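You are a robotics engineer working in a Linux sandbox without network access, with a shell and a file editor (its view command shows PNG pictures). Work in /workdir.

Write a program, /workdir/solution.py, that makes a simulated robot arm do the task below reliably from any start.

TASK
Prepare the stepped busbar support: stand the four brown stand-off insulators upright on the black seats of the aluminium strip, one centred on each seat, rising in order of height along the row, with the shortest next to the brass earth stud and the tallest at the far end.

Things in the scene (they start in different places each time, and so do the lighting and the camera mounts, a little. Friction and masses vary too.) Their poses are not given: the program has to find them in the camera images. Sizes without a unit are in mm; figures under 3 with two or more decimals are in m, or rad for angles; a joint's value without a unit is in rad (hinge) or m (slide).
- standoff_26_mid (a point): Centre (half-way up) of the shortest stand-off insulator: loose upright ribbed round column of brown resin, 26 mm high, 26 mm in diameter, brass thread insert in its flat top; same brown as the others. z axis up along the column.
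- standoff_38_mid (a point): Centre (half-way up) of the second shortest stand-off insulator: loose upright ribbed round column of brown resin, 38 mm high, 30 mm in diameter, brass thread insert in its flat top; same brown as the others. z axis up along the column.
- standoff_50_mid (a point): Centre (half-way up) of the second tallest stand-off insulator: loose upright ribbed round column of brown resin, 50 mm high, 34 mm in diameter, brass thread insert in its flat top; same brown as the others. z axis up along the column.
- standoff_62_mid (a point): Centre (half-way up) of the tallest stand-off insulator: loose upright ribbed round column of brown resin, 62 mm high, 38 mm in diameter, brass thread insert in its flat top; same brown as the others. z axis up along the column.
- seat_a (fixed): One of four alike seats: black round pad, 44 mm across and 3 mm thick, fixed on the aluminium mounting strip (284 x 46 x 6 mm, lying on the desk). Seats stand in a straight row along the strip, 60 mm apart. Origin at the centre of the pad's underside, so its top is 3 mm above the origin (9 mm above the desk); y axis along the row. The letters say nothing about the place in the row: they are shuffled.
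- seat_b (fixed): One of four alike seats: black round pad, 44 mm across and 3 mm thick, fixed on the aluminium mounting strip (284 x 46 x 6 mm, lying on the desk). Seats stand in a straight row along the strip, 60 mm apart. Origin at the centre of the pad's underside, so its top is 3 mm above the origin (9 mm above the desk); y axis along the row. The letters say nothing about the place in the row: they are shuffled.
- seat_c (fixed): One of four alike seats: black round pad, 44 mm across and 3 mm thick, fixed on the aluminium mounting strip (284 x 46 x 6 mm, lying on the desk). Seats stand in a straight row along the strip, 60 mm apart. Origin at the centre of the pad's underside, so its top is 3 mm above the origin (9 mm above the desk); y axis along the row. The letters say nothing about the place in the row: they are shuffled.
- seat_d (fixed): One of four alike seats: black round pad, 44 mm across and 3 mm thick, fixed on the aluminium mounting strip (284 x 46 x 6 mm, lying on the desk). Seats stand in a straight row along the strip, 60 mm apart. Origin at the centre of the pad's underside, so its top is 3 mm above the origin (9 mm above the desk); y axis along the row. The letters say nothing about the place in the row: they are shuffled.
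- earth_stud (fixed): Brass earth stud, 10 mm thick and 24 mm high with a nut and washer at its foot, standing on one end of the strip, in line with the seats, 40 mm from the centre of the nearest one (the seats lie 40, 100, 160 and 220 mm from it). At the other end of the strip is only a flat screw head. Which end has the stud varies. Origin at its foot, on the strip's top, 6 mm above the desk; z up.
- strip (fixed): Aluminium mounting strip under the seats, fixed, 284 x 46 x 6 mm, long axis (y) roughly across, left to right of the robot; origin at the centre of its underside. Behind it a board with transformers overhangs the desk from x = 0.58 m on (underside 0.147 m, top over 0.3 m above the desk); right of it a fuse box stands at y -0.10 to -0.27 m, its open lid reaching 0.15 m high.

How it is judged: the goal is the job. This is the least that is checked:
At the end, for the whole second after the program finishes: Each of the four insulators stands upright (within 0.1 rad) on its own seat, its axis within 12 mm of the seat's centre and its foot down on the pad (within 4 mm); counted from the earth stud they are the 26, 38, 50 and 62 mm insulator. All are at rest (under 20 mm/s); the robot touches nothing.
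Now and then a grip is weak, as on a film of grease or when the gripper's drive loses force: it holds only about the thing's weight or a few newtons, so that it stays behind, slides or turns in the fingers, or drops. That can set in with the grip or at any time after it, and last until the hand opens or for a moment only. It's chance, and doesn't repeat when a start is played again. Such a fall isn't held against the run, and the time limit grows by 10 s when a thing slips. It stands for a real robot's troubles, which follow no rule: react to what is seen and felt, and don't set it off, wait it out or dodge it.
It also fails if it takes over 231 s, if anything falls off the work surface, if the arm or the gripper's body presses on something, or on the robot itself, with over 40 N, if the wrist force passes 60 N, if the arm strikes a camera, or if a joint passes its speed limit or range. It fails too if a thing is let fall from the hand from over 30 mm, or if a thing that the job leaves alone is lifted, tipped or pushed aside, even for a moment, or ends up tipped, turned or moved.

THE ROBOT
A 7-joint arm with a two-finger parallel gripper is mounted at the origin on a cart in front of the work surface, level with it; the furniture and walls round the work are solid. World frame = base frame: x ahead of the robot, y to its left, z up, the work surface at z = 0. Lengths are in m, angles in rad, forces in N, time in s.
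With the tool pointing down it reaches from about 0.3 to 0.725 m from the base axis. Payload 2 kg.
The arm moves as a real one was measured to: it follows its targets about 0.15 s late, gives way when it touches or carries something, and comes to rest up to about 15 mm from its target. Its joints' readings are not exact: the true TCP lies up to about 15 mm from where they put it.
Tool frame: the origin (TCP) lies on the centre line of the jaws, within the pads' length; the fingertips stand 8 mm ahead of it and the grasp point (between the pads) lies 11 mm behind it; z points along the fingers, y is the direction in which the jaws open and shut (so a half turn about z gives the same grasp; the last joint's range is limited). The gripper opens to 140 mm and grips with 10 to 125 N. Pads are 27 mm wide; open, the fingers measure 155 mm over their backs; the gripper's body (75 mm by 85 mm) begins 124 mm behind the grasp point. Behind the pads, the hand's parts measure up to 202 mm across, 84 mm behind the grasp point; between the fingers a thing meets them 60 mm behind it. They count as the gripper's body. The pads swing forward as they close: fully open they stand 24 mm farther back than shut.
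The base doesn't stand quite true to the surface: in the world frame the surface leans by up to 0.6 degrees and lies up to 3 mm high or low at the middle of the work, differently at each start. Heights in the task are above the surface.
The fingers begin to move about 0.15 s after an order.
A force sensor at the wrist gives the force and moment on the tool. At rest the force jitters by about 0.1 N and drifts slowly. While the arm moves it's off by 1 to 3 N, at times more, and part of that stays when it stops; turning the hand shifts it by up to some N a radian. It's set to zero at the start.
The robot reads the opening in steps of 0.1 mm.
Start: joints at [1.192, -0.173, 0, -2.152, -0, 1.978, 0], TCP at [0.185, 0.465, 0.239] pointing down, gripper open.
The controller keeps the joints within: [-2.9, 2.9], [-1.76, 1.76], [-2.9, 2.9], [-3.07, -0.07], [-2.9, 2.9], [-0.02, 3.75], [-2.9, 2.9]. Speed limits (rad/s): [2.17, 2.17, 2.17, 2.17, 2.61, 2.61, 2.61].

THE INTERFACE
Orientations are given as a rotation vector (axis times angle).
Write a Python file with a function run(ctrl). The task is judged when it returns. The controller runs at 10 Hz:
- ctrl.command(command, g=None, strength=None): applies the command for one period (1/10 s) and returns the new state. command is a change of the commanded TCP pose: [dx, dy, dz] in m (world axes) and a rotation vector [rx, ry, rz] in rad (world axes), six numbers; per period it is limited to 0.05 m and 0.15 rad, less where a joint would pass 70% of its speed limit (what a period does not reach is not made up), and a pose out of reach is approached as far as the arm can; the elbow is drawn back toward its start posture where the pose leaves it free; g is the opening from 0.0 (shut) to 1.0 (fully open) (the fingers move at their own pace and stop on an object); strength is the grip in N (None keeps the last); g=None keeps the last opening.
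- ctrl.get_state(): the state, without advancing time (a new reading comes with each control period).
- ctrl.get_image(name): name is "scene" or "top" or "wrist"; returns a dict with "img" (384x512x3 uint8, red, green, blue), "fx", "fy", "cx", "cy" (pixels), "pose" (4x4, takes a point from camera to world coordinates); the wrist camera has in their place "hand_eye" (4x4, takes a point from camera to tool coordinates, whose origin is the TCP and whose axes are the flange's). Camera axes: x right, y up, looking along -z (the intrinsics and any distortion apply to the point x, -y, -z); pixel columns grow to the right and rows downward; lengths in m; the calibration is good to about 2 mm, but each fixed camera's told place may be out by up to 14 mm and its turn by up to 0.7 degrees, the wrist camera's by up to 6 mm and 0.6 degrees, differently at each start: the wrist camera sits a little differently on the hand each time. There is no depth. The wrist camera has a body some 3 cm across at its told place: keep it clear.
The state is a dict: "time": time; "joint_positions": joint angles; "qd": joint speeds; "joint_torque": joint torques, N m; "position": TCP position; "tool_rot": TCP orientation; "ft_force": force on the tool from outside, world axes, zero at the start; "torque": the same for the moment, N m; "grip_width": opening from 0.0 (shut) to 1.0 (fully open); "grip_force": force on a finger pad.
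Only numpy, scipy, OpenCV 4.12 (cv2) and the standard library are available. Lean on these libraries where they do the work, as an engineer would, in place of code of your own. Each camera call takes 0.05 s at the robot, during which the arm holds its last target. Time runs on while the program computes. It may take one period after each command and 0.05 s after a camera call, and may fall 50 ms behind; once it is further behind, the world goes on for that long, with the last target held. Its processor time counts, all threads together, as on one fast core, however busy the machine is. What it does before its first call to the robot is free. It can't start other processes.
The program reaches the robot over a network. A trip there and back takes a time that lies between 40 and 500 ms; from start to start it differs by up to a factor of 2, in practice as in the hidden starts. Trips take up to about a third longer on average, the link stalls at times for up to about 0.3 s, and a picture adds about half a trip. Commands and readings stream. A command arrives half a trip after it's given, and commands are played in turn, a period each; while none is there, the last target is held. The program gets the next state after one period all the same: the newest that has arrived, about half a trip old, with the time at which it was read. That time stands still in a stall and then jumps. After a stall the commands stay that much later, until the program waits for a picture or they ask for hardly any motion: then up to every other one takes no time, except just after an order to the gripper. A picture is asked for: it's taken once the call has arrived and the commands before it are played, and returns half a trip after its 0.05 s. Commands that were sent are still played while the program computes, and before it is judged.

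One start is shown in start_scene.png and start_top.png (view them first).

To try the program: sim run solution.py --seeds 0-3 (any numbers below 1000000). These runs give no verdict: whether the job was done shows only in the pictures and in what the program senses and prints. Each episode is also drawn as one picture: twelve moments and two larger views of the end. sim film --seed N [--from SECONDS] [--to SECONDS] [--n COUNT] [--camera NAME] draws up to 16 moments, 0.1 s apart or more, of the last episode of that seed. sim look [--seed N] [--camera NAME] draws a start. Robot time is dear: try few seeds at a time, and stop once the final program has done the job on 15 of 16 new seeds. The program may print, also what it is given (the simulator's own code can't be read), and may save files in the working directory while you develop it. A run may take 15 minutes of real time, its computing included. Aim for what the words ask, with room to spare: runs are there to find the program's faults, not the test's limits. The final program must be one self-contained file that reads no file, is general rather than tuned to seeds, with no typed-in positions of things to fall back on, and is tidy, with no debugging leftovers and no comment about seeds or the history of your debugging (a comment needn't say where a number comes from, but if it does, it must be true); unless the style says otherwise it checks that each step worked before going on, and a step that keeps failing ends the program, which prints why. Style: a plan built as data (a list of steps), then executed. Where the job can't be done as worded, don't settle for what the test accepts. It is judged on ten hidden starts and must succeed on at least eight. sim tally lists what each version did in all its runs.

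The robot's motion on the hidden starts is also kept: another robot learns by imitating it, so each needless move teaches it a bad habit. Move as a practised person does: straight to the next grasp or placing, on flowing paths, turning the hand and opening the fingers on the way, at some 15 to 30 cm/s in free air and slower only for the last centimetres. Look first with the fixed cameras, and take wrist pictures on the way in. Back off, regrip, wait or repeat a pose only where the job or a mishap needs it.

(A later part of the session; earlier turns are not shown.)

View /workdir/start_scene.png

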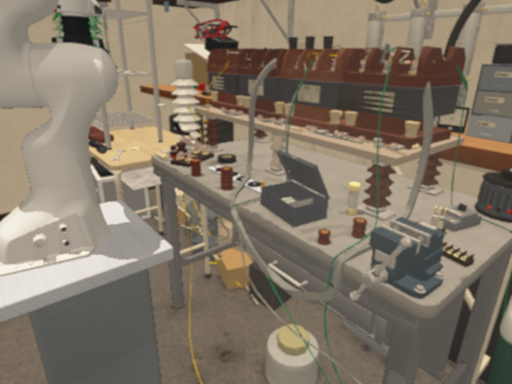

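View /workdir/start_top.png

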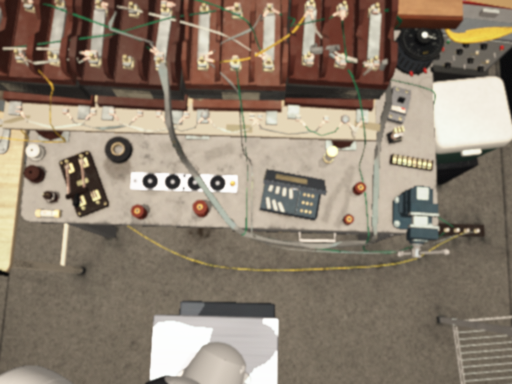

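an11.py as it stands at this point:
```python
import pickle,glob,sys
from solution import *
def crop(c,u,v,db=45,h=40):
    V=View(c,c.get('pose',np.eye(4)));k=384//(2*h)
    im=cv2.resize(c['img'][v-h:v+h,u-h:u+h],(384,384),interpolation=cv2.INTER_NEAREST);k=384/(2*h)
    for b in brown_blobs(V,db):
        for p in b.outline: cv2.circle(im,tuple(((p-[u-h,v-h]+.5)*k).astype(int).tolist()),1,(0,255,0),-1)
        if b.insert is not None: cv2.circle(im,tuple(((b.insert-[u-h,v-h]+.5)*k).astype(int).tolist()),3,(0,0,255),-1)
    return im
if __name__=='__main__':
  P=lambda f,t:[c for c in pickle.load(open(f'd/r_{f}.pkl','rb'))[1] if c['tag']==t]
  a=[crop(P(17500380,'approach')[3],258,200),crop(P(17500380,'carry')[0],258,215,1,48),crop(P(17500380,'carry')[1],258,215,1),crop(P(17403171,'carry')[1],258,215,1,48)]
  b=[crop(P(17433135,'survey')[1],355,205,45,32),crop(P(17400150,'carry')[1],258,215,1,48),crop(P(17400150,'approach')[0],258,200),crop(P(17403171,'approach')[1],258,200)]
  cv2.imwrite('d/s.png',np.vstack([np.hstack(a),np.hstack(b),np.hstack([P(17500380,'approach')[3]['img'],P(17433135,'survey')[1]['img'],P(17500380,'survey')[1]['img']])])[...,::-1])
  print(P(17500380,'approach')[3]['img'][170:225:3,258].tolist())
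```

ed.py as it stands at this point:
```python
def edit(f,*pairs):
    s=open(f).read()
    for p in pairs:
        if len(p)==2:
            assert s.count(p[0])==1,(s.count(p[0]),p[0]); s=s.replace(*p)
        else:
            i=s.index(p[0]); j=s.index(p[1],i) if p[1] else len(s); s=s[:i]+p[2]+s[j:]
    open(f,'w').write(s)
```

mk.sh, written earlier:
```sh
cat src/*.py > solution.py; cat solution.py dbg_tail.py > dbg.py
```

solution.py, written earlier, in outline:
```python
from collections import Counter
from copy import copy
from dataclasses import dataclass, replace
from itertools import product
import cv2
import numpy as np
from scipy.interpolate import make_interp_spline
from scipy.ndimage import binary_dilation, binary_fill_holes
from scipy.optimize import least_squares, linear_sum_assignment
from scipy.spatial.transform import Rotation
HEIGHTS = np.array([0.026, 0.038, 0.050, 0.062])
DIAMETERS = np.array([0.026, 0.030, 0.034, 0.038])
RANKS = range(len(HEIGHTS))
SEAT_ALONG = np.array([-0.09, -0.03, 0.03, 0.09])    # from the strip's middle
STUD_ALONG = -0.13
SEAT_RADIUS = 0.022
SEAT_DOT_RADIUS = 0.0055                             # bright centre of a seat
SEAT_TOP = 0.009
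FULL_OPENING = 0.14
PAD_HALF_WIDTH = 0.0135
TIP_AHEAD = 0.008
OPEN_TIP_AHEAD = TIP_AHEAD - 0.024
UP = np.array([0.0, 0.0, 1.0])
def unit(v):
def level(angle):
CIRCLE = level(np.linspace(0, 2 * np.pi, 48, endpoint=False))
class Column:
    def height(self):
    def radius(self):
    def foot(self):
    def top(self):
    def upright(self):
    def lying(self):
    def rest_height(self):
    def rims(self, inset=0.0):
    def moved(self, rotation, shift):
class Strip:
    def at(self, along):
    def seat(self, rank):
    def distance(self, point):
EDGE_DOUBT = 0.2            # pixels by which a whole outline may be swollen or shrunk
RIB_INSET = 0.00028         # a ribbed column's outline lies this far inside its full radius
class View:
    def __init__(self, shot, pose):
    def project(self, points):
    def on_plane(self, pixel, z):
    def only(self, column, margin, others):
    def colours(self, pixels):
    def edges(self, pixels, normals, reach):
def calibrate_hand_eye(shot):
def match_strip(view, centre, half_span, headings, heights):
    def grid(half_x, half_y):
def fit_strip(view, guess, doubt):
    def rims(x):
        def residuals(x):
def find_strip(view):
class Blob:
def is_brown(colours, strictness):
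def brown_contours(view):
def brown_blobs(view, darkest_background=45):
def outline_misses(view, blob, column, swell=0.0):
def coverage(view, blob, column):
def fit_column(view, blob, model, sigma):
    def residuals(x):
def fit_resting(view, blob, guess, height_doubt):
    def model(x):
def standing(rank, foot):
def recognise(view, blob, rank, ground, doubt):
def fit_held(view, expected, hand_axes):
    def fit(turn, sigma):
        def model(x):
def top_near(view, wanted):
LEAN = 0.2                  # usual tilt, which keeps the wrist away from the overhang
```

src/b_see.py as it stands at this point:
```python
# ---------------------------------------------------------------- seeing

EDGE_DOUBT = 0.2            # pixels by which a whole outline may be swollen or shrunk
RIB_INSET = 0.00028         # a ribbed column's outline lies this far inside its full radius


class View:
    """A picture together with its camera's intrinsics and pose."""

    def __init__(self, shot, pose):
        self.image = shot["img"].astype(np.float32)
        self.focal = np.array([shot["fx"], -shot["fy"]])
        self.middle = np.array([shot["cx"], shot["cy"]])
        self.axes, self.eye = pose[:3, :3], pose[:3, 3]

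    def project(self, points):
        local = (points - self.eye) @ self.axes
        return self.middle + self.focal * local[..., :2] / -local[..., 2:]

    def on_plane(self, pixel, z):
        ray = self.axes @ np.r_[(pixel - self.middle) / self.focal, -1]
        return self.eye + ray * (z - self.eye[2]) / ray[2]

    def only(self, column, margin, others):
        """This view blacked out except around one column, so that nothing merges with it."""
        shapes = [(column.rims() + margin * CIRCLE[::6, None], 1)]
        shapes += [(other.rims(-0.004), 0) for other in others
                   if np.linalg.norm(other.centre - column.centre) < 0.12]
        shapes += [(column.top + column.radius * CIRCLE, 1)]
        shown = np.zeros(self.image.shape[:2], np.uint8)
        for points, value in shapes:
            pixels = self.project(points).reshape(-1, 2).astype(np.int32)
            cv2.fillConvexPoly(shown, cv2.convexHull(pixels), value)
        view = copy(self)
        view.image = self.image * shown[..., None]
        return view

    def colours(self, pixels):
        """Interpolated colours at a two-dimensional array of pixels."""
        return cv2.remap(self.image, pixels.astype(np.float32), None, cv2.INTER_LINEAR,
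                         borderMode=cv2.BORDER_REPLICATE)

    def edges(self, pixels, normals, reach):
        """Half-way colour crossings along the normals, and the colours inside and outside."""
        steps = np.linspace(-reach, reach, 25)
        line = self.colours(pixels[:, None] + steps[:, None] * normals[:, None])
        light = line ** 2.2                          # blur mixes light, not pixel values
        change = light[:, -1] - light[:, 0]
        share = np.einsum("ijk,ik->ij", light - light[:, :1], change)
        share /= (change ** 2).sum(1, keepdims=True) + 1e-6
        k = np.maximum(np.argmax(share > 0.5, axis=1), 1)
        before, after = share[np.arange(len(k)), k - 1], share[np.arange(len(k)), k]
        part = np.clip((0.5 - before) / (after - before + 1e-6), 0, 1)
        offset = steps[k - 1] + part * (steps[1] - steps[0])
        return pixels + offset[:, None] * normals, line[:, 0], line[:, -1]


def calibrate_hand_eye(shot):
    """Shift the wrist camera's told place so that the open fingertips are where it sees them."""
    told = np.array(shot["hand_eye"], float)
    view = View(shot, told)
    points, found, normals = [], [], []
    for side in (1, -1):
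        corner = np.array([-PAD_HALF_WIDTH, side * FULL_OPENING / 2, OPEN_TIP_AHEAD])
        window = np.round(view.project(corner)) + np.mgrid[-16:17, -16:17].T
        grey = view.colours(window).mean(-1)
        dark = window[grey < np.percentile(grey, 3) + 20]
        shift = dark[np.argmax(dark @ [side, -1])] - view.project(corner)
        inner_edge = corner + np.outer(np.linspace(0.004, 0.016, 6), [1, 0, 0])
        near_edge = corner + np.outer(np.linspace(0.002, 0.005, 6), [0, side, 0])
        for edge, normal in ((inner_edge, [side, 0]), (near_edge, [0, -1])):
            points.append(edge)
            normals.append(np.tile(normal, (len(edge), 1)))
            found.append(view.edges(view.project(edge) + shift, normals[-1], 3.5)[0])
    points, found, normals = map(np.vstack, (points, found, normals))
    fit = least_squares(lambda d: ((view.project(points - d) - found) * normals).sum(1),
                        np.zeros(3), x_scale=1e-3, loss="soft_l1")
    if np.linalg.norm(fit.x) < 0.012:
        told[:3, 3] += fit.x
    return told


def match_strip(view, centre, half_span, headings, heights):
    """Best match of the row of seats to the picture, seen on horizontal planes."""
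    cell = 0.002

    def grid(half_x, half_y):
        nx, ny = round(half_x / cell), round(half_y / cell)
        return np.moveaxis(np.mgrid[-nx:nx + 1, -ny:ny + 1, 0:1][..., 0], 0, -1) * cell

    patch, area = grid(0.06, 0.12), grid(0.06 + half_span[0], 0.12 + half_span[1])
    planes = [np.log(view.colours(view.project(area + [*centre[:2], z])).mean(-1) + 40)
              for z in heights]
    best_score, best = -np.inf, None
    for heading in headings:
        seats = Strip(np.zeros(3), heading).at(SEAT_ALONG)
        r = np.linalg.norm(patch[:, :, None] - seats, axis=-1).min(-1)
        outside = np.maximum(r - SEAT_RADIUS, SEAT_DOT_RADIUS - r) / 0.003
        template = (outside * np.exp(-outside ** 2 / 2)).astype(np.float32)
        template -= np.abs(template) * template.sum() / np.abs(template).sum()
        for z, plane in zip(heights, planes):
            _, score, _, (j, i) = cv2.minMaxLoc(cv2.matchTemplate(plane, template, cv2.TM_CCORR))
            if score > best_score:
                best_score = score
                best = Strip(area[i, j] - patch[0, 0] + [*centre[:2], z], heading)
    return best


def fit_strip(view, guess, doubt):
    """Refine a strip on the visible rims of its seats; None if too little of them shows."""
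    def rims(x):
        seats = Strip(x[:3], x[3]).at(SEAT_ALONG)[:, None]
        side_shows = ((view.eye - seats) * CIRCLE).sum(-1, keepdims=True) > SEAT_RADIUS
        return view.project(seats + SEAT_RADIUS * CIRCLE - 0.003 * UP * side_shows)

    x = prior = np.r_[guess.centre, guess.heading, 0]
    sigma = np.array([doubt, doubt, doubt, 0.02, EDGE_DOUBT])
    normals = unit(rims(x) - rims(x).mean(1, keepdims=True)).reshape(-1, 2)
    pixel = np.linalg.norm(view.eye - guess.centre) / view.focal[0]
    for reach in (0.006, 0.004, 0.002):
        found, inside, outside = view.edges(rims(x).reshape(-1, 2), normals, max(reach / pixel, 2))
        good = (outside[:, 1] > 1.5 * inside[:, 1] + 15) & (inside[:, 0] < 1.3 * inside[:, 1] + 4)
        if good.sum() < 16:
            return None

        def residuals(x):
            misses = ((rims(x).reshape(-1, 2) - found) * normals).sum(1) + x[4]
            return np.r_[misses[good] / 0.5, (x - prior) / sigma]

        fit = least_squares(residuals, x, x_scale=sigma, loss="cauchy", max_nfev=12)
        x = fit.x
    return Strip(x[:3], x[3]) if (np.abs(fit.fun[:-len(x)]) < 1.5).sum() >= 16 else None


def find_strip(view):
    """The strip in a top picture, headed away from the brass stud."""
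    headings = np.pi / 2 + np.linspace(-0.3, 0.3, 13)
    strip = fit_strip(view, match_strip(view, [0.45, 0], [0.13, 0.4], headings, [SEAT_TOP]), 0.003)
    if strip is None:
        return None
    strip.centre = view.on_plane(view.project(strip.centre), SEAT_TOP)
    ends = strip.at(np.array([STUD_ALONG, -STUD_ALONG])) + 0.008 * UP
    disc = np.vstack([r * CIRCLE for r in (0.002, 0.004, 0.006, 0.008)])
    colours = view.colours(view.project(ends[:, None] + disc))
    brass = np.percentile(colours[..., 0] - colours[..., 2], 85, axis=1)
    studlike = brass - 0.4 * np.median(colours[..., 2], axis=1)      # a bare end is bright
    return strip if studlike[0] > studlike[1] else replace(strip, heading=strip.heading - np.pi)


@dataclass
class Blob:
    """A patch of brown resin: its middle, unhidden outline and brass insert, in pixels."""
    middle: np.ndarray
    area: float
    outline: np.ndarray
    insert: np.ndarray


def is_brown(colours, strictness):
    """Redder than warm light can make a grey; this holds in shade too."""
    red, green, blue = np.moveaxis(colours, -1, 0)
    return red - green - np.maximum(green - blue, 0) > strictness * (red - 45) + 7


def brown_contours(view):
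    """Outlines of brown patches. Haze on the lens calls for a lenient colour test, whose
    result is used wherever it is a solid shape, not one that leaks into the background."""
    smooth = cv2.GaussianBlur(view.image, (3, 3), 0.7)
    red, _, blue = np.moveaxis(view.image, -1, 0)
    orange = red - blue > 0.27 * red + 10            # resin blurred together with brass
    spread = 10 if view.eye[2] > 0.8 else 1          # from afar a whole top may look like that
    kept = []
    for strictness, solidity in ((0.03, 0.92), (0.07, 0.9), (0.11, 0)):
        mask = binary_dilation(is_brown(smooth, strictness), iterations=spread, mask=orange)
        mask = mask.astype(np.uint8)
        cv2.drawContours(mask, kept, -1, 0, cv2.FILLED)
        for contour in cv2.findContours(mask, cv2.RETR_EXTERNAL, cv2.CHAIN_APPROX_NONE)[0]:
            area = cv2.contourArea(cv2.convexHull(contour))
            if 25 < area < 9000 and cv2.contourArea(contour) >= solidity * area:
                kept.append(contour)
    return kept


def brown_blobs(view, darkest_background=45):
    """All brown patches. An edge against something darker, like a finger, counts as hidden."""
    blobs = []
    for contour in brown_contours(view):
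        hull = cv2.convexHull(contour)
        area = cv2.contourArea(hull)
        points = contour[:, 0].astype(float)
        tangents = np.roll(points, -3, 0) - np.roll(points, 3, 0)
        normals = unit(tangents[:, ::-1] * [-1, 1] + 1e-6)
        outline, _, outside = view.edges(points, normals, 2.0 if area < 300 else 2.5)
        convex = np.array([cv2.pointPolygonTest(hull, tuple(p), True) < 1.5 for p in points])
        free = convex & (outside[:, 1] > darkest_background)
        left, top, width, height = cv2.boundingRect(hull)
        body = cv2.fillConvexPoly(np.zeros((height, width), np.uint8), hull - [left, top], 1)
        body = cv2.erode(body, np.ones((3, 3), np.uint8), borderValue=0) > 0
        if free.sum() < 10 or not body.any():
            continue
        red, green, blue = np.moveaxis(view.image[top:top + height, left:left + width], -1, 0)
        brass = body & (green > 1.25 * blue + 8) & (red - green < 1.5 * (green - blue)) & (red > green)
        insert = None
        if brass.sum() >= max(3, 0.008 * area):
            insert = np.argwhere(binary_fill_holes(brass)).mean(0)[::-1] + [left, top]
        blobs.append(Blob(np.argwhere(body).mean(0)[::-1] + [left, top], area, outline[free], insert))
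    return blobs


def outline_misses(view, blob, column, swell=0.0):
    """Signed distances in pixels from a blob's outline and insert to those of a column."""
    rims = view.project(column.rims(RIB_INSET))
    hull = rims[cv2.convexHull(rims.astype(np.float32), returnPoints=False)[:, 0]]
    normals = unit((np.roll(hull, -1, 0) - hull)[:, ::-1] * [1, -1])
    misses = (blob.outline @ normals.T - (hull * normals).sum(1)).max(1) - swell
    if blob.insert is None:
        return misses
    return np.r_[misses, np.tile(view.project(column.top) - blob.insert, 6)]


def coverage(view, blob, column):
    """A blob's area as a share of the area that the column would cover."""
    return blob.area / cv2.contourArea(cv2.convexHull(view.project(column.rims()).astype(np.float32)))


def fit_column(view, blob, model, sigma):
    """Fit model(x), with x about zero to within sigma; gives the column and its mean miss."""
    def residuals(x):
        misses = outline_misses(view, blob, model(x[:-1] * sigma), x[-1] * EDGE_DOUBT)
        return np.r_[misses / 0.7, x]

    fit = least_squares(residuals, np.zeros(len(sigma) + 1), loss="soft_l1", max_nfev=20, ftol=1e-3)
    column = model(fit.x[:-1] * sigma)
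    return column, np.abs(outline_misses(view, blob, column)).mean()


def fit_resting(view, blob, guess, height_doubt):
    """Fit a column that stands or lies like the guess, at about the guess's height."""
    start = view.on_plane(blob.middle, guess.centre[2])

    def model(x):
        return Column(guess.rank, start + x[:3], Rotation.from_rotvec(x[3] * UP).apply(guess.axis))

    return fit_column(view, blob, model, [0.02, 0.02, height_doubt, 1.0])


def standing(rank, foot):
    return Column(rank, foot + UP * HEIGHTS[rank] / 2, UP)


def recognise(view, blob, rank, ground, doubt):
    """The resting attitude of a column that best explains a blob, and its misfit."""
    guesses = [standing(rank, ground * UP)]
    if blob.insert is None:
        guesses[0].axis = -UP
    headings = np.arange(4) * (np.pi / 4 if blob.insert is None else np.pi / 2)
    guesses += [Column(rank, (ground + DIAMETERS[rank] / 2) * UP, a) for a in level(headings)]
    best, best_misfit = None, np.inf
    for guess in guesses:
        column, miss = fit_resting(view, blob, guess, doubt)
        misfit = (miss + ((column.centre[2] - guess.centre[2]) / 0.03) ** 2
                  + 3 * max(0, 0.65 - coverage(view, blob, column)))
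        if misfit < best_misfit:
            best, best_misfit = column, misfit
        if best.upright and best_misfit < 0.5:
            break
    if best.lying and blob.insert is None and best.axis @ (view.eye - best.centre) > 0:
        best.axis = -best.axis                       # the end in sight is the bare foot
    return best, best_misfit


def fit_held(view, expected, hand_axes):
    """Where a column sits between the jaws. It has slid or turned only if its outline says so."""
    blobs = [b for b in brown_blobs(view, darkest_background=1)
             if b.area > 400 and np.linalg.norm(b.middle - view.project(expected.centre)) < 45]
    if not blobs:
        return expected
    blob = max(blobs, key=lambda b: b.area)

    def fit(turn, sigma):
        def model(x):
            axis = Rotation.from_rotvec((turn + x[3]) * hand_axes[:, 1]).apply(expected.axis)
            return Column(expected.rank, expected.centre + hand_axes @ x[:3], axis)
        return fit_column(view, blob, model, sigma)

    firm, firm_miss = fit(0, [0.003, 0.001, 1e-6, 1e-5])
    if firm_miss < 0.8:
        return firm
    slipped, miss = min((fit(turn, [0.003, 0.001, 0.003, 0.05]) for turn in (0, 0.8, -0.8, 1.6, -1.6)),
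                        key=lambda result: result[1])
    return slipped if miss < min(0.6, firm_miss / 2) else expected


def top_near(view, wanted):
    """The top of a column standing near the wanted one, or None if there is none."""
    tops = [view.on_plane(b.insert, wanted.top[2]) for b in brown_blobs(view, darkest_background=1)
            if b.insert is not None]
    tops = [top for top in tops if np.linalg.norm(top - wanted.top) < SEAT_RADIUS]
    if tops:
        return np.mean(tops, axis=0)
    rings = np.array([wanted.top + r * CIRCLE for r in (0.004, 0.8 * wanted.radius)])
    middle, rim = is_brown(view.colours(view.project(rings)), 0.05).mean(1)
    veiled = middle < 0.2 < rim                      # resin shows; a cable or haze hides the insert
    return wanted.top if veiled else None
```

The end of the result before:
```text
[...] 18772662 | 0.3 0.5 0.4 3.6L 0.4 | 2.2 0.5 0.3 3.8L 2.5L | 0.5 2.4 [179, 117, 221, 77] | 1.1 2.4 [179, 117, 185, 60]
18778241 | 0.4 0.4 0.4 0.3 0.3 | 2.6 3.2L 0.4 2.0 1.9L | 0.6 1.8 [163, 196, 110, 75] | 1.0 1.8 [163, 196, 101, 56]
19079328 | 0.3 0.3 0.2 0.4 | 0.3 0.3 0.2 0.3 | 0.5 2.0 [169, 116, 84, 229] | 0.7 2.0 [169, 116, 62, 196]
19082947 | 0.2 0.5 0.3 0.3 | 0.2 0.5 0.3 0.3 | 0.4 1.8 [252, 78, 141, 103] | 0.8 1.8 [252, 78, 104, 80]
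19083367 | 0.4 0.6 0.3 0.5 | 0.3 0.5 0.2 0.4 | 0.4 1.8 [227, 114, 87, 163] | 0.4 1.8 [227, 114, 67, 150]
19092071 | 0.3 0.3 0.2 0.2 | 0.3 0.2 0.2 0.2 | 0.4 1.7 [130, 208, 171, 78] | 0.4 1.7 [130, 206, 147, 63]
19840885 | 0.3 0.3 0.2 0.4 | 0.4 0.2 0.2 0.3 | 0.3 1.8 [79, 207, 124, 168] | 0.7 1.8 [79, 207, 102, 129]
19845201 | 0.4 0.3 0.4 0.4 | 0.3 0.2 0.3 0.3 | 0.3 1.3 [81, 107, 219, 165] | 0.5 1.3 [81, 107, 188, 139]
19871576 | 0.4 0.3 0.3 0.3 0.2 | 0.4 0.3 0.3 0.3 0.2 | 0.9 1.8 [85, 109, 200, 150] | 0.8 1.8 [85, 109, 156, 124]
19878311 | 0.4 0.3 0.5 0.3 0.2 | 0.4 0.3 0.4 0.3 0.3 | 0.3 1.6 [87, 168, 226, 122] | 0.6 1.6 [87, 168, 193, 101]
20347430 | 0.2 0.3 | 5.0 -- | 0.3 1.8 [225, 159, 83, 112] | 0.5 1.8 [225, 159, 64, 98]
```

```bash
cd /workdir; for s in 2000 1007; do sim run dbg.py --seeds $s | grep -v "grasp err\|drawn\|printed" | cut -c1-130; done; md5sum solution.py; sim run solution.py --seeds 3000-3007 | grep -v printed
```

```text
seed 2000: ran (65.18 s, 2.48 s of it while the program computed)
  peaks (forces smoothed over 0.04 s; joint_speed as a share of its limit): {'wrist_N': 13.16, 'joint_speed': 0.42}
      6.5 approach r2 foot [433.1  32.5   0.6] ax [0. 0. 1.] ground 6.6 ang [-55.1  11.5] [-55.1  11.5] spot False
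     11.1 carry held [ 0.7 -0.   0.6]->[-1.   0.   0.6] turn 0.0 dstrip [-1.1  2.  -4.7]
     13.0 set_down err [-1.8 -0.9 12. ] F [-0.6 -0.5  2.7] w 31.7 foot-seat [-2. -1. -2.] ax [0.7 0.5]
     16.3 approach r3 foot [419.4 168.5  -1.4] ax [0. 0. 1.] ground 1.9 ang [-55.1  11.5] [-55.1  11.5] spot False
     20.8 carry held [-5.1 -0.   8.9]->[-6.8  0.   8.9] turn 0.0 dstrip [0.4 0.2 1.3]
     22.7 set_down err [-1.2 -0.3  9.3] F [-0.8 -0.3  2.5] w 35.6 foot-seat [-1.4 -0.3 -4.6] ax [0.6 0.2]
     27.8 approach r0 foot [ 414.7 -350.5    3. ] ax [0. 0. 1.] ground 3.2 ang [-40.8  11.5] [-55.1  11.5] spot False
     33.6 carry held [0.3 0.  6.8]->[2.1 0.  6.8] turn 0.0 dstrip [-0.6 -1.4  2.9]
     36.2 set_down err [-0.7 -0.2 13.2] F [-0.5 -0.1  3.1] w 23.0 foot-seat [-0.7 -0.3 -6.8] ax [-0.4  0.2]
    Planning again: the 38 mm insulator is not where it was expected.
     43.8 survey [(2, ([505. , 148.3,  33.8]), ([0., 0., 1.])), (3, ([506.3, 209.1,  38.5]), ([0., 0., 1.])), (0, ([504.2,  27.8, 
    Planning again: the 38 mm insulator is not where it was expected.
     51.2 survey [(2, ([505. , 148.3,  33.8]), ([0., 0., 1.])), (3, ([506.3, 209.1,  38.5]), ([0., 0., 1.])), (0, ([504.2,  27.8, 
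    Planning again: the 38 mm insulator is not where it was expected.
     58.8 survey [(2, ([505. , 148.3,  33.8]), ([0., 0., 1.])), (3, ([506.3, 209.1,  38.5]), ([0., 0., 1.])), (0, ([504.2,  27.8, 
    Giving up: the 38 mm insulator is not where it was expected.
    d/r_20584402.pkl
1 run
seed 1007: ran (50.43 s, 0.58 s of it while the program computed)
  peaks (forces smoothed over 0.04 s; joint_speed as a share of its limit): {'wrist_N': 10.31, 'joint_speed': 0.3}
      6.2 approach r1 foot [429.5  35.3   2.6] ax [0. 0. 1.] ground 3.5 ang [-58.1  11.5] [-58.1  11.5] spot False
     10.7 carry held [ 1.  -0.   0.6]->[-1.9  0.   0.6] turn 0.0 dstrip [-2.   3.2 -1.7]
     12.0 set_down err [-2.8 -1.3  8.7] F [-2.2 -0.4  5.9] w 27.3 foot-seat [-3.  -1.4  0.7] ax [0.9 0.5]
     14.9 approach r0 foot [422.6 248.1   0.3] ax [0. 0. 1.] ground 1.8 ang [-58.1  11.5] [-58.1  11.5] spot False
     19.1 carry held [-0.8 -0.   6.3]->[-5.7 -0.   6.3] turn 0.0 dstrip [-1.5  2.1  1.1]
     20.9 set_down err [-2.1  1.1 10.5] F [-0.2  1.   3.3] w 22.7 foot-seat [-2.2  1.1 -2.5] ax [ 0.6 -0. ]
     25.8 approach r3 foot [ 413.  -358.3    0.4] ax [0. 0. 1.] ground 2.9 ang [-58.1  11.5] [-58.1  11.5] spot False
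     31.7 carry held [-2.3  0.   6.4]->[-2.7  0.   6.4] turn -0.0 dstrip [ 3.1 -4.3 -0.5]
     33.5 set_down err [-1.2 -0.4  9.7] F [-0.1  0.8  1.5] w 35.6 foot-seat [-1.1 -0.5 -3.3] ax [-0.2  0.3]
     37.8 approach r2 foot [ 492.8 -403.2   -0.4] ax [0. 0. 1.] ground 2.5 ang [-58.1  11.5] [-58.1  11.5] spot False
     43.9 carry held [-1.4 -0.   2.3]->[-1.1  0.   2.3] turn -0.0 dstrip [-1.   1.7 -0.5]
     45.9 set_down err [-0.9 -0.4  9.7] F [0.1 0.6 2.2] w 31.6 foot-seat [-0.8 -0.4 -5.3] ax [-0.2  0.1]
    Done: the four insulators stand on their seats, rising from the earth stud.
    row [-2.   3.7] [-1.2 -1.3] [-1.1  1.7] [-1.2 -1. ]
    d/r_20669853.pkl
1 run
c3ae077c40c11baae7ce44b110c2ba84  solution.py
seed 3000: ran (62.08 s, 0.62 s of it while the program computed)
  peaks (forces smoothed over 0.04 s; joint_speed as a share of its limit): {'wrist_N': 14.74, 'joint_speed': 0.33}
    Planning again: the grip on the 62 mm insulator went weak.
    Done: the four insulators stand on their seats, rising from the earth stud.
seed 3001: ran (52.47 s, 0.46 s of it while the program computed)
  peaks (forces smoothed over 0.04 s; joint_speed as a share of its limit): {'wrist_N': 12.88, 'joint_speed': 0.32}
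    Done: the four insulators stand on their seats, rising from the earth stud.
seed 3002: ran (51.19 s, 0.53 s of it while the program computed)
  peaks (forces smoothed over 0.04 s; joint_speed as a share of its limit): {'wrist_N': 8.56, 'joint_speed': 0.32}
    Done: the four insulators stand on their seats, rising from the earth stud.
seed 3003: ran (59.29 s, 0.68 s of it while the program computed)
  peaks (forces smoothed over 0.04 s; joint_speed as a share of its limit): {'wrist_N': 12.1, 'joint_speed': 0.31}
    Planning again: the grip on the 38 mm insulator went weak.
    Planning again: the 38 mm insulator slipped out of the fingers.
    Done: the four insulators stand on their seats, rising from the earth stud.
seed 3004: ran (47.77 s, 0.61 s of it while the program computed)
  peaks (forces smoothed over 0.04 s; joint_speed as a share of its limit): {'wrist_N': 11.91, 'joint_speed': 0.31}
    Done: the four insulators stand on their seats, rising from the earth stud.
seed 3005: ran (51.76 s, 0.53 s of it while the program computed)
  peaks (forces smoothed over 0.04 s; joint_speed as a share of its limit): {'wrist_N': 10.07, 'joint_speed': 0.33}
    Planning again: the grip on the 26 mm insulator went weak.
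    Planning again: the 26 mm insulator slipped out of the fingers.
    Done: the four insulators stand on their seats, rising from the earth stud.
seed 3006: ran (52.88 s, 1.05 s of it while the program computed)
  peaks (forces smoothed over 0.04 s; joint_speed as a share of its limit): {'wrist_N': 8.42, 'joint_speed': 0.31}
    Done: the four insulators stand on their seats, rising from the earth stud.
seed 3007: ran (54.03 s, 0.44 s of it while the program computed)
  peaks (forces smoothed over 0.04 s; joint_speed as a share of its limit): {'wrist_N': 11.79, 'joint_speed': 0.32}
    Planning again: the grip on the 62 mm insulator went weak.
    Done: the four insulators stand on their seats, rising from the earth stud.
seed 3000 drawn, picture: /workdir/pics/film_73_3000.png
seed 3001 drawn, picture: /workdir/pics/film_73_3001.png
seed 3002 drawn, picture: /workdir/pics/film_73_3002.png
seed 3003 drawn, picture: /workdir/pics/film_73_3003.png
seed 3004 drawn, picture: /workdir/pics/film_73_3004.png
seed 3005 drawn, picture: /workdir/pics/film_73_3005.png
seed 3006 drawn, picture: /workdir/pics/film_73_3006.png
seed 3007 drawn, picture: /workdir/pics/film_73_3007.png
8 run
```

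```bash
cd /workdir; python3 - <<'E'
import pickle
from solution import *
from an11 import crop
P=pickle.load(open('d/r_20584402.pkl','rb'))[1]
A=[c for c in P if c['tag']=='approach'];C=[c for c in P if c['tag']=='carry']
def red(c):
    r,g,b=np.moveaxis(cv2.GaussianBlur(c['img'].astype('f4'),(3,3),.7),-1,0);x=(r-g-np.maximum(g-b,0))[147:243,210:306]
    return cv2.cvtColor(cv2.resize(np.clip(80+5*x,0,255).astype('u1'),(384,384),interpolation=0),8)
S=[A[3],A[4],A[2],C[2]]
cv2.imwrite('d/s.png',np.vstack([np.hstack([crop(c,258,195,45,48) for c in S]),np.hstack([red(c) for c in S])])[...,::-1]);print(A[3]['img'][155:215:3,254].tolist())
E
```

View /workdir/d/s.png

```text
[[153, 137, 117], [154, 138, 116], [150, 135, 113], [145, 126, 104], [129, 100, 81], [131, 103, 84], [129, 101, 84], [135, 107, 86], [141, 111, 91], [145, 112, 90], [198, 153, 105], [139, 121, 104], [140, 123, 106], [194, 153, 106], [157, 121, 96], [160, 116, 94], [228, 203, 174], [237, 229, 203], [235, 227, 198], [242, 230, 204]]
```

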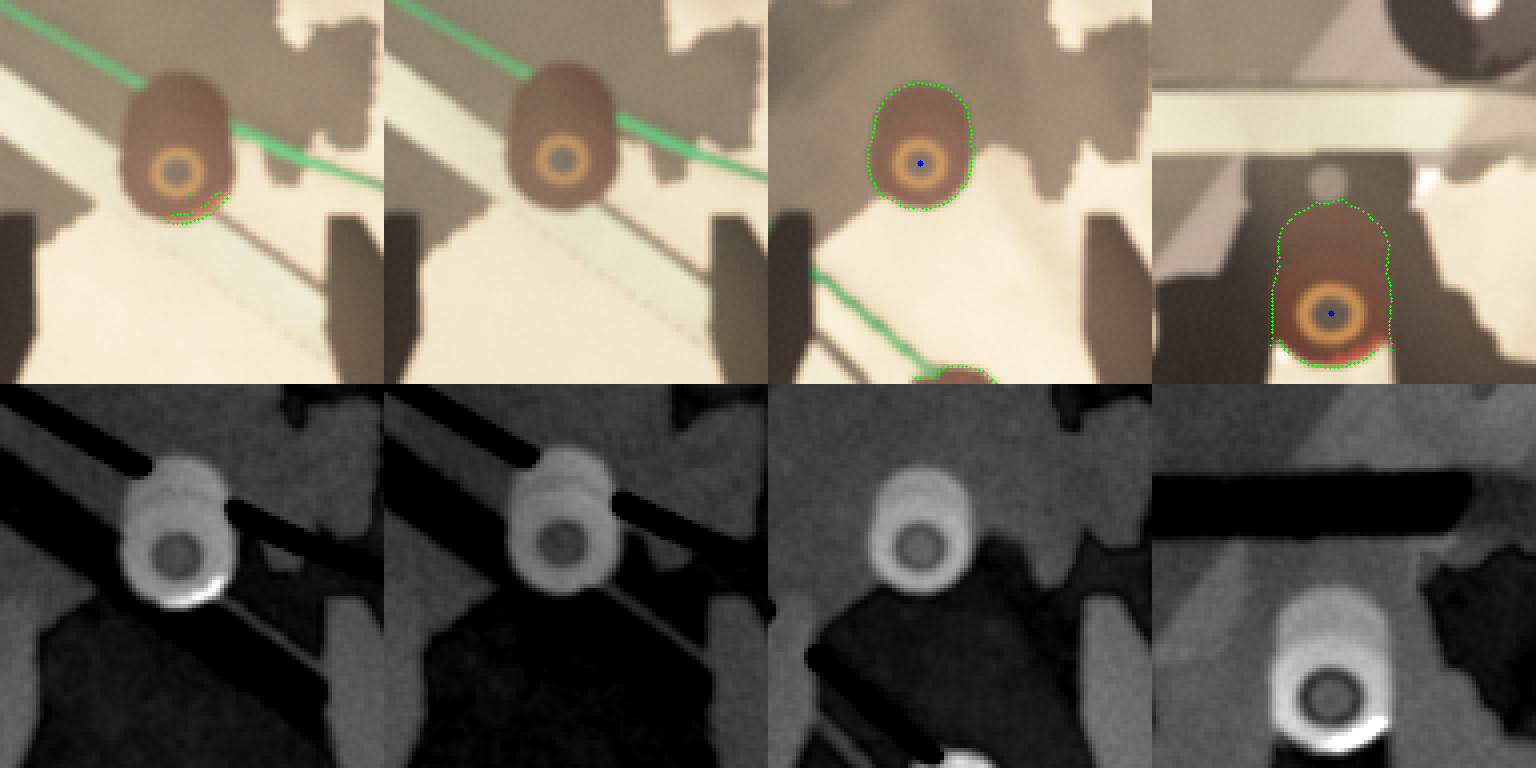

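```bash
cd /workdir; python3 - <<'E'
from ed import edit
edit('src/b_see.py',("def is_brown(","def brown_blobs",'''def redness(colours):
    """How much redder colours are than warm light can make a grey."""
    red, green, blue = np.moveaxis(colours, -1, 0)
    return red - green - np.maximum(green - blue, 0)


def brown_contours(view):
    """Outlines of brown patches. Haze on the lens calls for lenient colour tests, whose
    results are used where they are solid shapes that do not leak into the background."""
    level_of_red = redness(cv2.GaussianBlur(view.image, (3, 3), 0.7))
    red, _, blue = np.moveaxis(view.image, -1, 0)
    orange = red - blue > 0.27 * red + 10            # resin blurred together with brass
    spread = 10 if view.eye[2] > 0.8 else 1          # from afar a whole top may look like that
    kept = []
    for floor, slope, solidity, ceiling in BROWN_TESTS:
        mask = binary_dilation(level_of_red > floor + slope * red, iterations=spread, mask=orange)
        mask = cv2.drawContours(mask.astype(np.uint8), kept, -1, 0, cv2.FILLED)
        for contour in cv2.findContours(mask, cv2.RETR_EXTERNAL, cv2.CHAIN_APPROX_NONE)[0]:
            area = cv2.contourArea(cv2.convexHull(contour))
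            if 25 < area < 9000 and cv2.contourArea(contour) >= solidity * area:
                left, top, width, height = cv2.boundingRect(contour)
                if np.percentile(level_of_red[top:top + height, left:left + width], 85) < ceiling:
                    kept.append(contour)
    return kept


'''),
("is_brown(view.colours(view.project(rings)), 0.05).mean(1)","(redness(view.colours(view.project(rings))) > 8).mean(1)"),
("\n\nclass View:",'''
# From lenient to strict: least redness, its rise with brightness, least solidity of the
# patch, and the redness above which the patch is left to a stricter test.
BROWN_TESTS = [(4.5, 0.0, 0.92, 20), (5.6, 0.03, 0.92, np.inf),
               (4.0, 0.07, 0.90, np.inf), (2.0, 0.11, 0.0, np.inf)]


class View:'''))
E
sh mk.sh; sed -i 's/\]\[:5\]:/][:7]:/' an18.py; OMP_NUM_THREADS=1 python3 an18.py
```

```text
17020622 | 0.5 0.5 0.3 0.7 | 0.3 0.4 0.2 0.3 | 0.4 1.8 [168, 77, 125, 234] | 0.4 1.8 [168, 77, 108, 205]
17020941 | 0.3 0.4 0.2 0.2 | 0.2 0.2 0.1 0.2 | 0.4 1.9 [130, 197, 83, 179] | 0.4 1.9 [130, 197, 90, 153]
17025872 | 0.3 0.2 0.2 0.2 | 0.3 0.2 0.2 0.2 | 0.4 2.0 [216, 118, 168, 80] | 0.7 2.0 [216, 118, 142, 65]
17028045 | 0.3 0.6 0.3 0.2 | 0.3 0.6 0.3 0.2 | 0.3 1.9 [240, 116, 171, 81] | 0.3 1.9 [240, 116, 145, 79]
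17400150 | 0.4 0.6 0.3 0.2 | 0.4 0.5 0.2 0.2 | 0.3 1.9 [226, 157, 85, 121] | 0.7 1.9 [226, 157, 82, 97]
17403171 | 0.3 0.4 0.2 0.3 | 0.2 0.3 0.1 0.2 | 0.2 1.8 [223, 116, 82, 177] | 0.3 1.8 [223, 116, 82, 161]
17405632 | 0.4 0.3 0.2 0.2 | 0.3 0.3 0.2 0.2 | 0.4 1.8 [83, 165, 118, 231] | 0.4 1.8 [83, 165, 103, 217]
17433135 | 0.4 4.4I 0.2 0.6 0.4 0.2 0.2 | 0.3 -- 0.1 0.3 0.3 0.2 0.2 | 0.4 1.9 [177, 219, 89, 119] | 0.8 1.9 [177, 219, 89, 94]
17484810 | 0.4 0.4 0.2 0.3 | 0.3 0.4 0.2 0.3 | 0.3 1.9 [176, 213, 121, 87] | 0.3 1.9 [176, 213, 106, 76]
17500380 | 0.3 0.3 0.2 0.3 0.3 0.3 0.3 | 0.3 0.3 0.3 0.3 0.3 0.4 0.4 | 0.4 1.9 [125, 207, 82, 173] | 0.4 1.9 [125, 207, 88, 153]
18330193 | 0.3 0.2 0.2 0.4I 0.3 0.4I | 0.3 0.3 0.3 0.5I 0.3 0.9L | 0.4 1.9 [125, 207, 82, 173] | 0.4 1.9 [125, 207, 87, 156]
18347398 | 0.3 0.4 0.2 0.2L 0.2L -- 4.1L | 0.2 0.3 0.2 0.2L 0.2L -- 3.7L | 0.4 1.9 [174, 205, 81, 119] | 0.5 1.9 [174, 205, 81, 99]
18364831 | 0.5 0.3 0.4L 0.4L 0.3 0.2 33.3L | 0.5 0.3 0.4L 0.5L 3.3L 0.2 0.5 | 0.3 1.8 [124, 206, 165, 80] | 0.6 1.8 [124, 206, 142, 82]
18440532 | 0.5 -- 0.9L 0.6L 0.3 0.4 0.3 | 0.5 -- 0.6L 0.4L 0.4 0.4 0.2 | 0.2 1.9 [94, 158, 136, 254] | 0.3 1.9 [94, 158, 114, 218]
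18664577 | 0.5 0.3 0.3 0.2 | 0.5 0.3 0.2 0.2 | 0.3 1.8 [124, 206, 165, 80] | 0.6 1.8 [124, 206, 139, 78]
18664697 | 0.4 0.3 0.2 0.3L 0.2 | 0.4 0.3 0.2 1.0L 0.2 | 0.4 1.8 [165, 196, 79, 116] | 0.7 1.8 [165, 196, 79, 98]
18687557 | 0.5 0.3 0.5 0.3L 0.2 | 0.5 0.3 0.4 0.3L 0.2 | 0.2 1.9 [94, 158, 136, 254] | 0.3 1.9 [94, 158, 114, 218]
18717980 | 0.3 0.2 0.5L 0.4L 0.4L -- -- | 0.3 0.2 3.0L 3.4L 2.9L -- -- | 0.4 2.0 [95, 178, 135, 248] | 0.4 2.0 [95, 178, 110, 217]
18772662 | 0.3 0.5 0.4 3.6L 0.4 | 2.2 0.5 0.3 3.8L 2.6L | 0.5 1.9 [179, 118, 222, 77] | 0.9 1.9 [179, 118, 194, 84]
18778241 | 0.5 0.4 0.4 0.3 0.3 | 2.6 3.1L 0.4 0.4 1.9L | 0.6 1.8 [165, 196, 110, 75] | 0.7 1.8 [165, 196, 102, 72]
19079328 | 0.3 0.3 0.2 0.4 | 0.3 0.3 0.2 0.3 | 0.5 1.9 [169, 116, 84, 230] | 0.4 1.9 [169, 116, 84, 192]
19082947 | 0.2 0.5 0.3 0.3 | 0.2 0.5 0.2 0.3 | 0.4 1.8 [252, 78, 141, 103] | 0.8 1.8 [252, 78, 129, 94]
19083367 | 0.4 0.6 0.3 0.5 | 0.3 0.5 0.2 0.4 | 0.4 1.9 [227, 114, 87, 163] | 0.3 1.9 [227, 114, 82, 149]
19092071 | 0.3 0.3 0.2 0.2 | 0.3 0.3 0.2 0.2 | 0.4 1.9 [130, 208, 172, 78] | 0.4 1.9 [130, 208, 151, 83]
19840885 | 0.3 0.3 0.2 0.4 | 0.4 0.2 0.2 0.3 | 0.3 1.9 [82, 208, 124, 168] | 0.8 1.9 [82, 208, 105, 128]
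19845201 | 0.4 0.3 0.4 0.4 | 0.3 0.2 0.3 0.3 | 0.3 1.8 [82, 107, 219, 165] | 0.5 1.8 [82, 107, 187, 142]
19871576 | 0.4 0.3 0.3 0.3 0.2 | 0.3 0.3 0.3 0.3 0.2 | 0.9 1.8 [85, 111, 201, 150] | 0.8 1.8 [85, 111, 155, 125]
19878311 | 0.4 0.3 0.4 0.3 0.2 | 0.4 0.3 0.4 0.3 0.3 | 0.3 1.9 [87, 168, 226, 122] | 0.6 1.9 [87, 168, 193, 98]
20347430 | 0.2 0.3 | 0.3 -- | 0.3 1.9 [225, 159, 83, 112] | 0.4 1.9 [225, 159, 79, 99]
20584402 | 0.3 0.4 0.2 0.2 0.2 0.2 0.2 | 3.9L 0.4 0.2 -- -- -- -- | 0.3 1.9 [225, 159, 83, 112] | 0.4 1.9 [225, 159, 82, 99]
20669853 | 0.4 0.3 0.3 0.2 | 0.3 0.3 0.3 0.2 | 0.9 1.8 [85, 111, 201, 150] | 0.8 1.8 [85, 111, 156, 124]
```

```bash
cd /workdir; sim run solution.py --seeds 2000 | grep -v printed; sim run solution.py --seeds 4000-4007 | grep -v "printed\|drawn" | sed 's/(forces.*limit)//'
```

```text
seed 2000: ran (54.88 s, 0.52 s of it while the program computed)
  peaks (forces smoothed over 0.04 s; joint_speed as a share of its limit): {'wrist_N': 12.69, 'joint_speed': 0.33}
    Done: the four insulators stand on their seats, rising from the earth stud.
seed 2000 drawn, picture: /workdir/pics/film_74_2000.png
1 run
seed 4000: ran (65.14 s, 0.67 s of it while the program computed)
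  peaks : {'wrist_N': 11.62, 'joint_speed': 0.33}
    Planning again: the grip on the 26 mm insulator went weak.
    Planning again: the grip on the 50 mm insulator went weak.
    Done: the four insulators stand on their seats, rising from the earth stud.
seed 4001: ran (52.66 s, 0.53 s of it while the program computed)
  peaks : {'wrist_N': 13.59, 'joint_speed': 0.32}
    Done: the four insulators stand on their seats, rising from the earth stud.
seed 4002: ran (48.08 s, 0.46 s of it while the program computed)
  peaks : {'wrist_N': 9.67, 'joint_speed': 0.32}
    Done: the four insulators stand on their seats, rising from the earth stud.
seed 4003: ran (48.78 s, 0.72 s of it while the program computed)
  peaks : {'wrist_N': 6.94, 'joint_speed': 0.32}
    Done: the four insulators stand on their seats, rising from the earth stud.
seed 4004: ran (49.08 s, 0.64 s of it while the program computed)
  peaks : {'wrist_N': 12.12, 'joint_speed': 0.31}
    Done: the four insulators stand on their seats, rising from the earth stud.
seed 4005: ran (52.95 s, 0.68 s of it while the program computed)
  peaks : {'wrist_N': 11.97, 'joint_speed': 0.32}
    Done: the four insulators stand on their seats, rising from the earth stud.
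seed 4006: ran (52.63 s, 0.57 s of it while the program computed)
  peaks : {'wrist_N': 11.72, 'joint_speed': 0.32}
    Done: the four insulators stand on their seats, rising from the earth stud.
seed 4007: ran (51.29 s, 0.54 s of it while the program computed)
  peaks : {'wrist_N': 10.79, 'joint_speed': 0.32}
    Done: the four insulators stand on their seats, rising from the earth stud.
8 run
```

```bash
cd /workdir; ls pics | grep -c "_40"; sim run solution.py --seeds 4008-4015 | grep -v "printed\|drawn" | sed 's/(forces.*limit)//'; python3 - <<'E'
import cv2,glob,numpy as np
cv2.imwrite('d/w.png',np.vstack([np.hstack([cv2.imread(glob.glob(f'pics/film_*_{4000+4*r+k}.png')[-1])[675:1025,150:500] for k in range(4)]) for r in range(4)]))
E
sim tally | tail -12
```

View /workdir/d/w.png

```text
8
seed 4008: ran (57.14 s, 0.62 s of it while the program computed)
  peaks : {'wrist_N': 11.38, 'joint_speed': 0.32}
    Planning again: the grip on the 26 mm insulator went weak.
    Planning again: the 26 mm insulator slipped out of the fingers.
    Done: the four insulators stand on their seats, rising from the earth stud.
seed 4009: ran (47.46 s, 0.43 s of it while the program computed)
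  peaks : {'wrist_N': 6.98, 'joint_speed': 0.32}
    Done: the four insulators stand on their seats, rising from the earth stud.
seed 4010: ran (65.02 s, 1.09 s of it while the program computed)
  peaks : {'wrist_N': 10.61, 'joint_speed': 0.32}
    Planning again: the grip on the 50 mm insulator went weak.
    Planning again: the 50 mm insulator slipped out of the fingers.
    Planning again: the grip on the 62 mm insulator went weak.
    Done: the four insulators stand on their seats, rising from the earth stud.
seed 4011: ran (47.17 s, 0.62 s of it while the program computed)
  peaks : {'wrist_N': 6.71, 'joint_speed': 0.33}
    Done: the four insulators stand on their seats, rising from the earth stud.
seed 4012: ran (46.53 s, 0.53 s of it while the program computed)
  peaks : {'wrist_N': 8.5, 'joint_speed': 0.32}
    Done: the four insulators stand on their seats, rising from the earth stud.
seed 4013: ran (51.95 s, 0.52 s of it while the program computed)
  peaks : {'wrist_N': 12.46, 'joint_speed': 0.34}
    Done: the four insulators stand on their seats, rising from the earth stud.
seed 4014: ran (48.81 s, 0.56 s of it while the program computed)
  peaks : {'wrist_N': 9.66, 'joint_speed': 0.33}
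    Done: the four insulators stand on their seats, rising from the earth stud.
seed 4015: ran (63.41 s, 0.62 s of it while the program computed)
  peaks : {'wrist_N': 14.48, 'joint_speed': 0.31}
    Planning again: the grip on the 38 mm insulator went weak.
    Done: the four insulators stand on their seats, rising from the earth stud.
8 run
version 5, dbg.py: 4 runs, on seeds 0-3; peak wrist force 13 N, highest fall 0 mm, largest shift of a thing to be left alone 0 mm
version 6, dbg.py: 6 runs, on seeds 4-9; peak wrist force 12 N, highest fall 0 mm, largest shift of a thing to be left alone 0 mm
version 7, dbg_drop.py: 4 runs, on seeds 9-12; peak wrist force 18 N, highest fall 94 mm, largest shift of a thing to be left alone 0 mm
version 8, dbg_drop.py: 6 runs, on seeds 11-16; peak wrist force 12 N, highest fall 914 mm, largest shift of a thing to be left alone 0 mm
version 9, dbg.py: 4 runs, on seeds 20-23; peak wrist force 12 N, highest fall 0 mm, largest shift of a thing to be left alone 0 mm
version 10, solution.py: 8 runs, on seeds 1000-1007; peak wrist force 14 N, highest fall 0 mm, largest shift of a thing to be left alone 0 mm
version 11, dbg.py: 4 runs, on seeds 1004-1007; peak wrist force 22 N, highest fall 0 mm, largest shift of a thing to be left alone 0 mm
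version 12, solution.py: 8 runs, on seeds 2000-2007; peak wrist force 12 N, highest fall 0 mm, largest shift of a thing to be left alone 0 mm
version 13, dbg2.py: 1 runs, on seeds 2000; peak wrist force 2 N, highest fall 0 mm, largest shift of a thing to be left alone 0 mm
version 14, dbg.py: 2 runs, on seeds 1007,2000; peak wrist force 13 N, highest fall 0 mm, largest shift of a thing to be left alone 0 mm
version 15, solution.py: 8 runs, on seeds 3000-3007; peak wrist force 15 N, highest fall 0 mm, largest shift of a thing to be left alone 0 mm
version 16, solution.py as it stands: 17 runs, on seeds 2000,4000-4015; peak wrist force 14 N, highest fall 0 mm, largest shift of a thing to be left alone 0 mm
```

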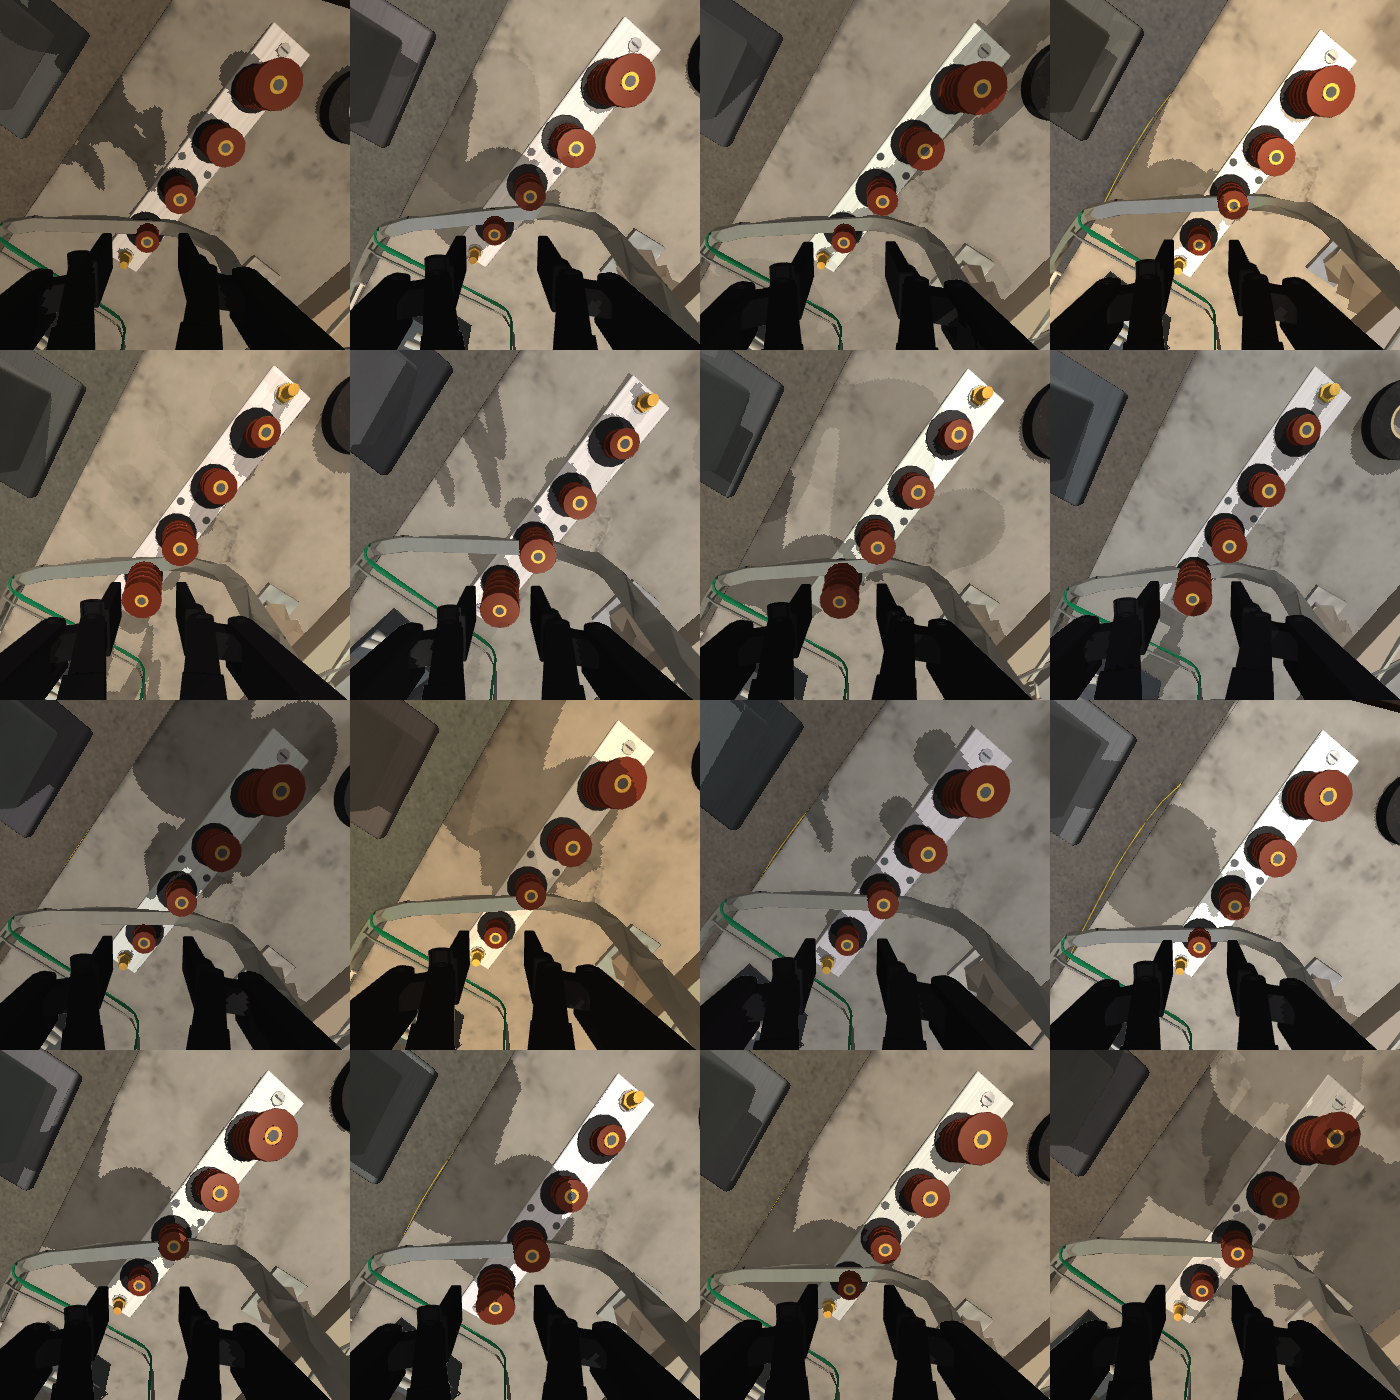

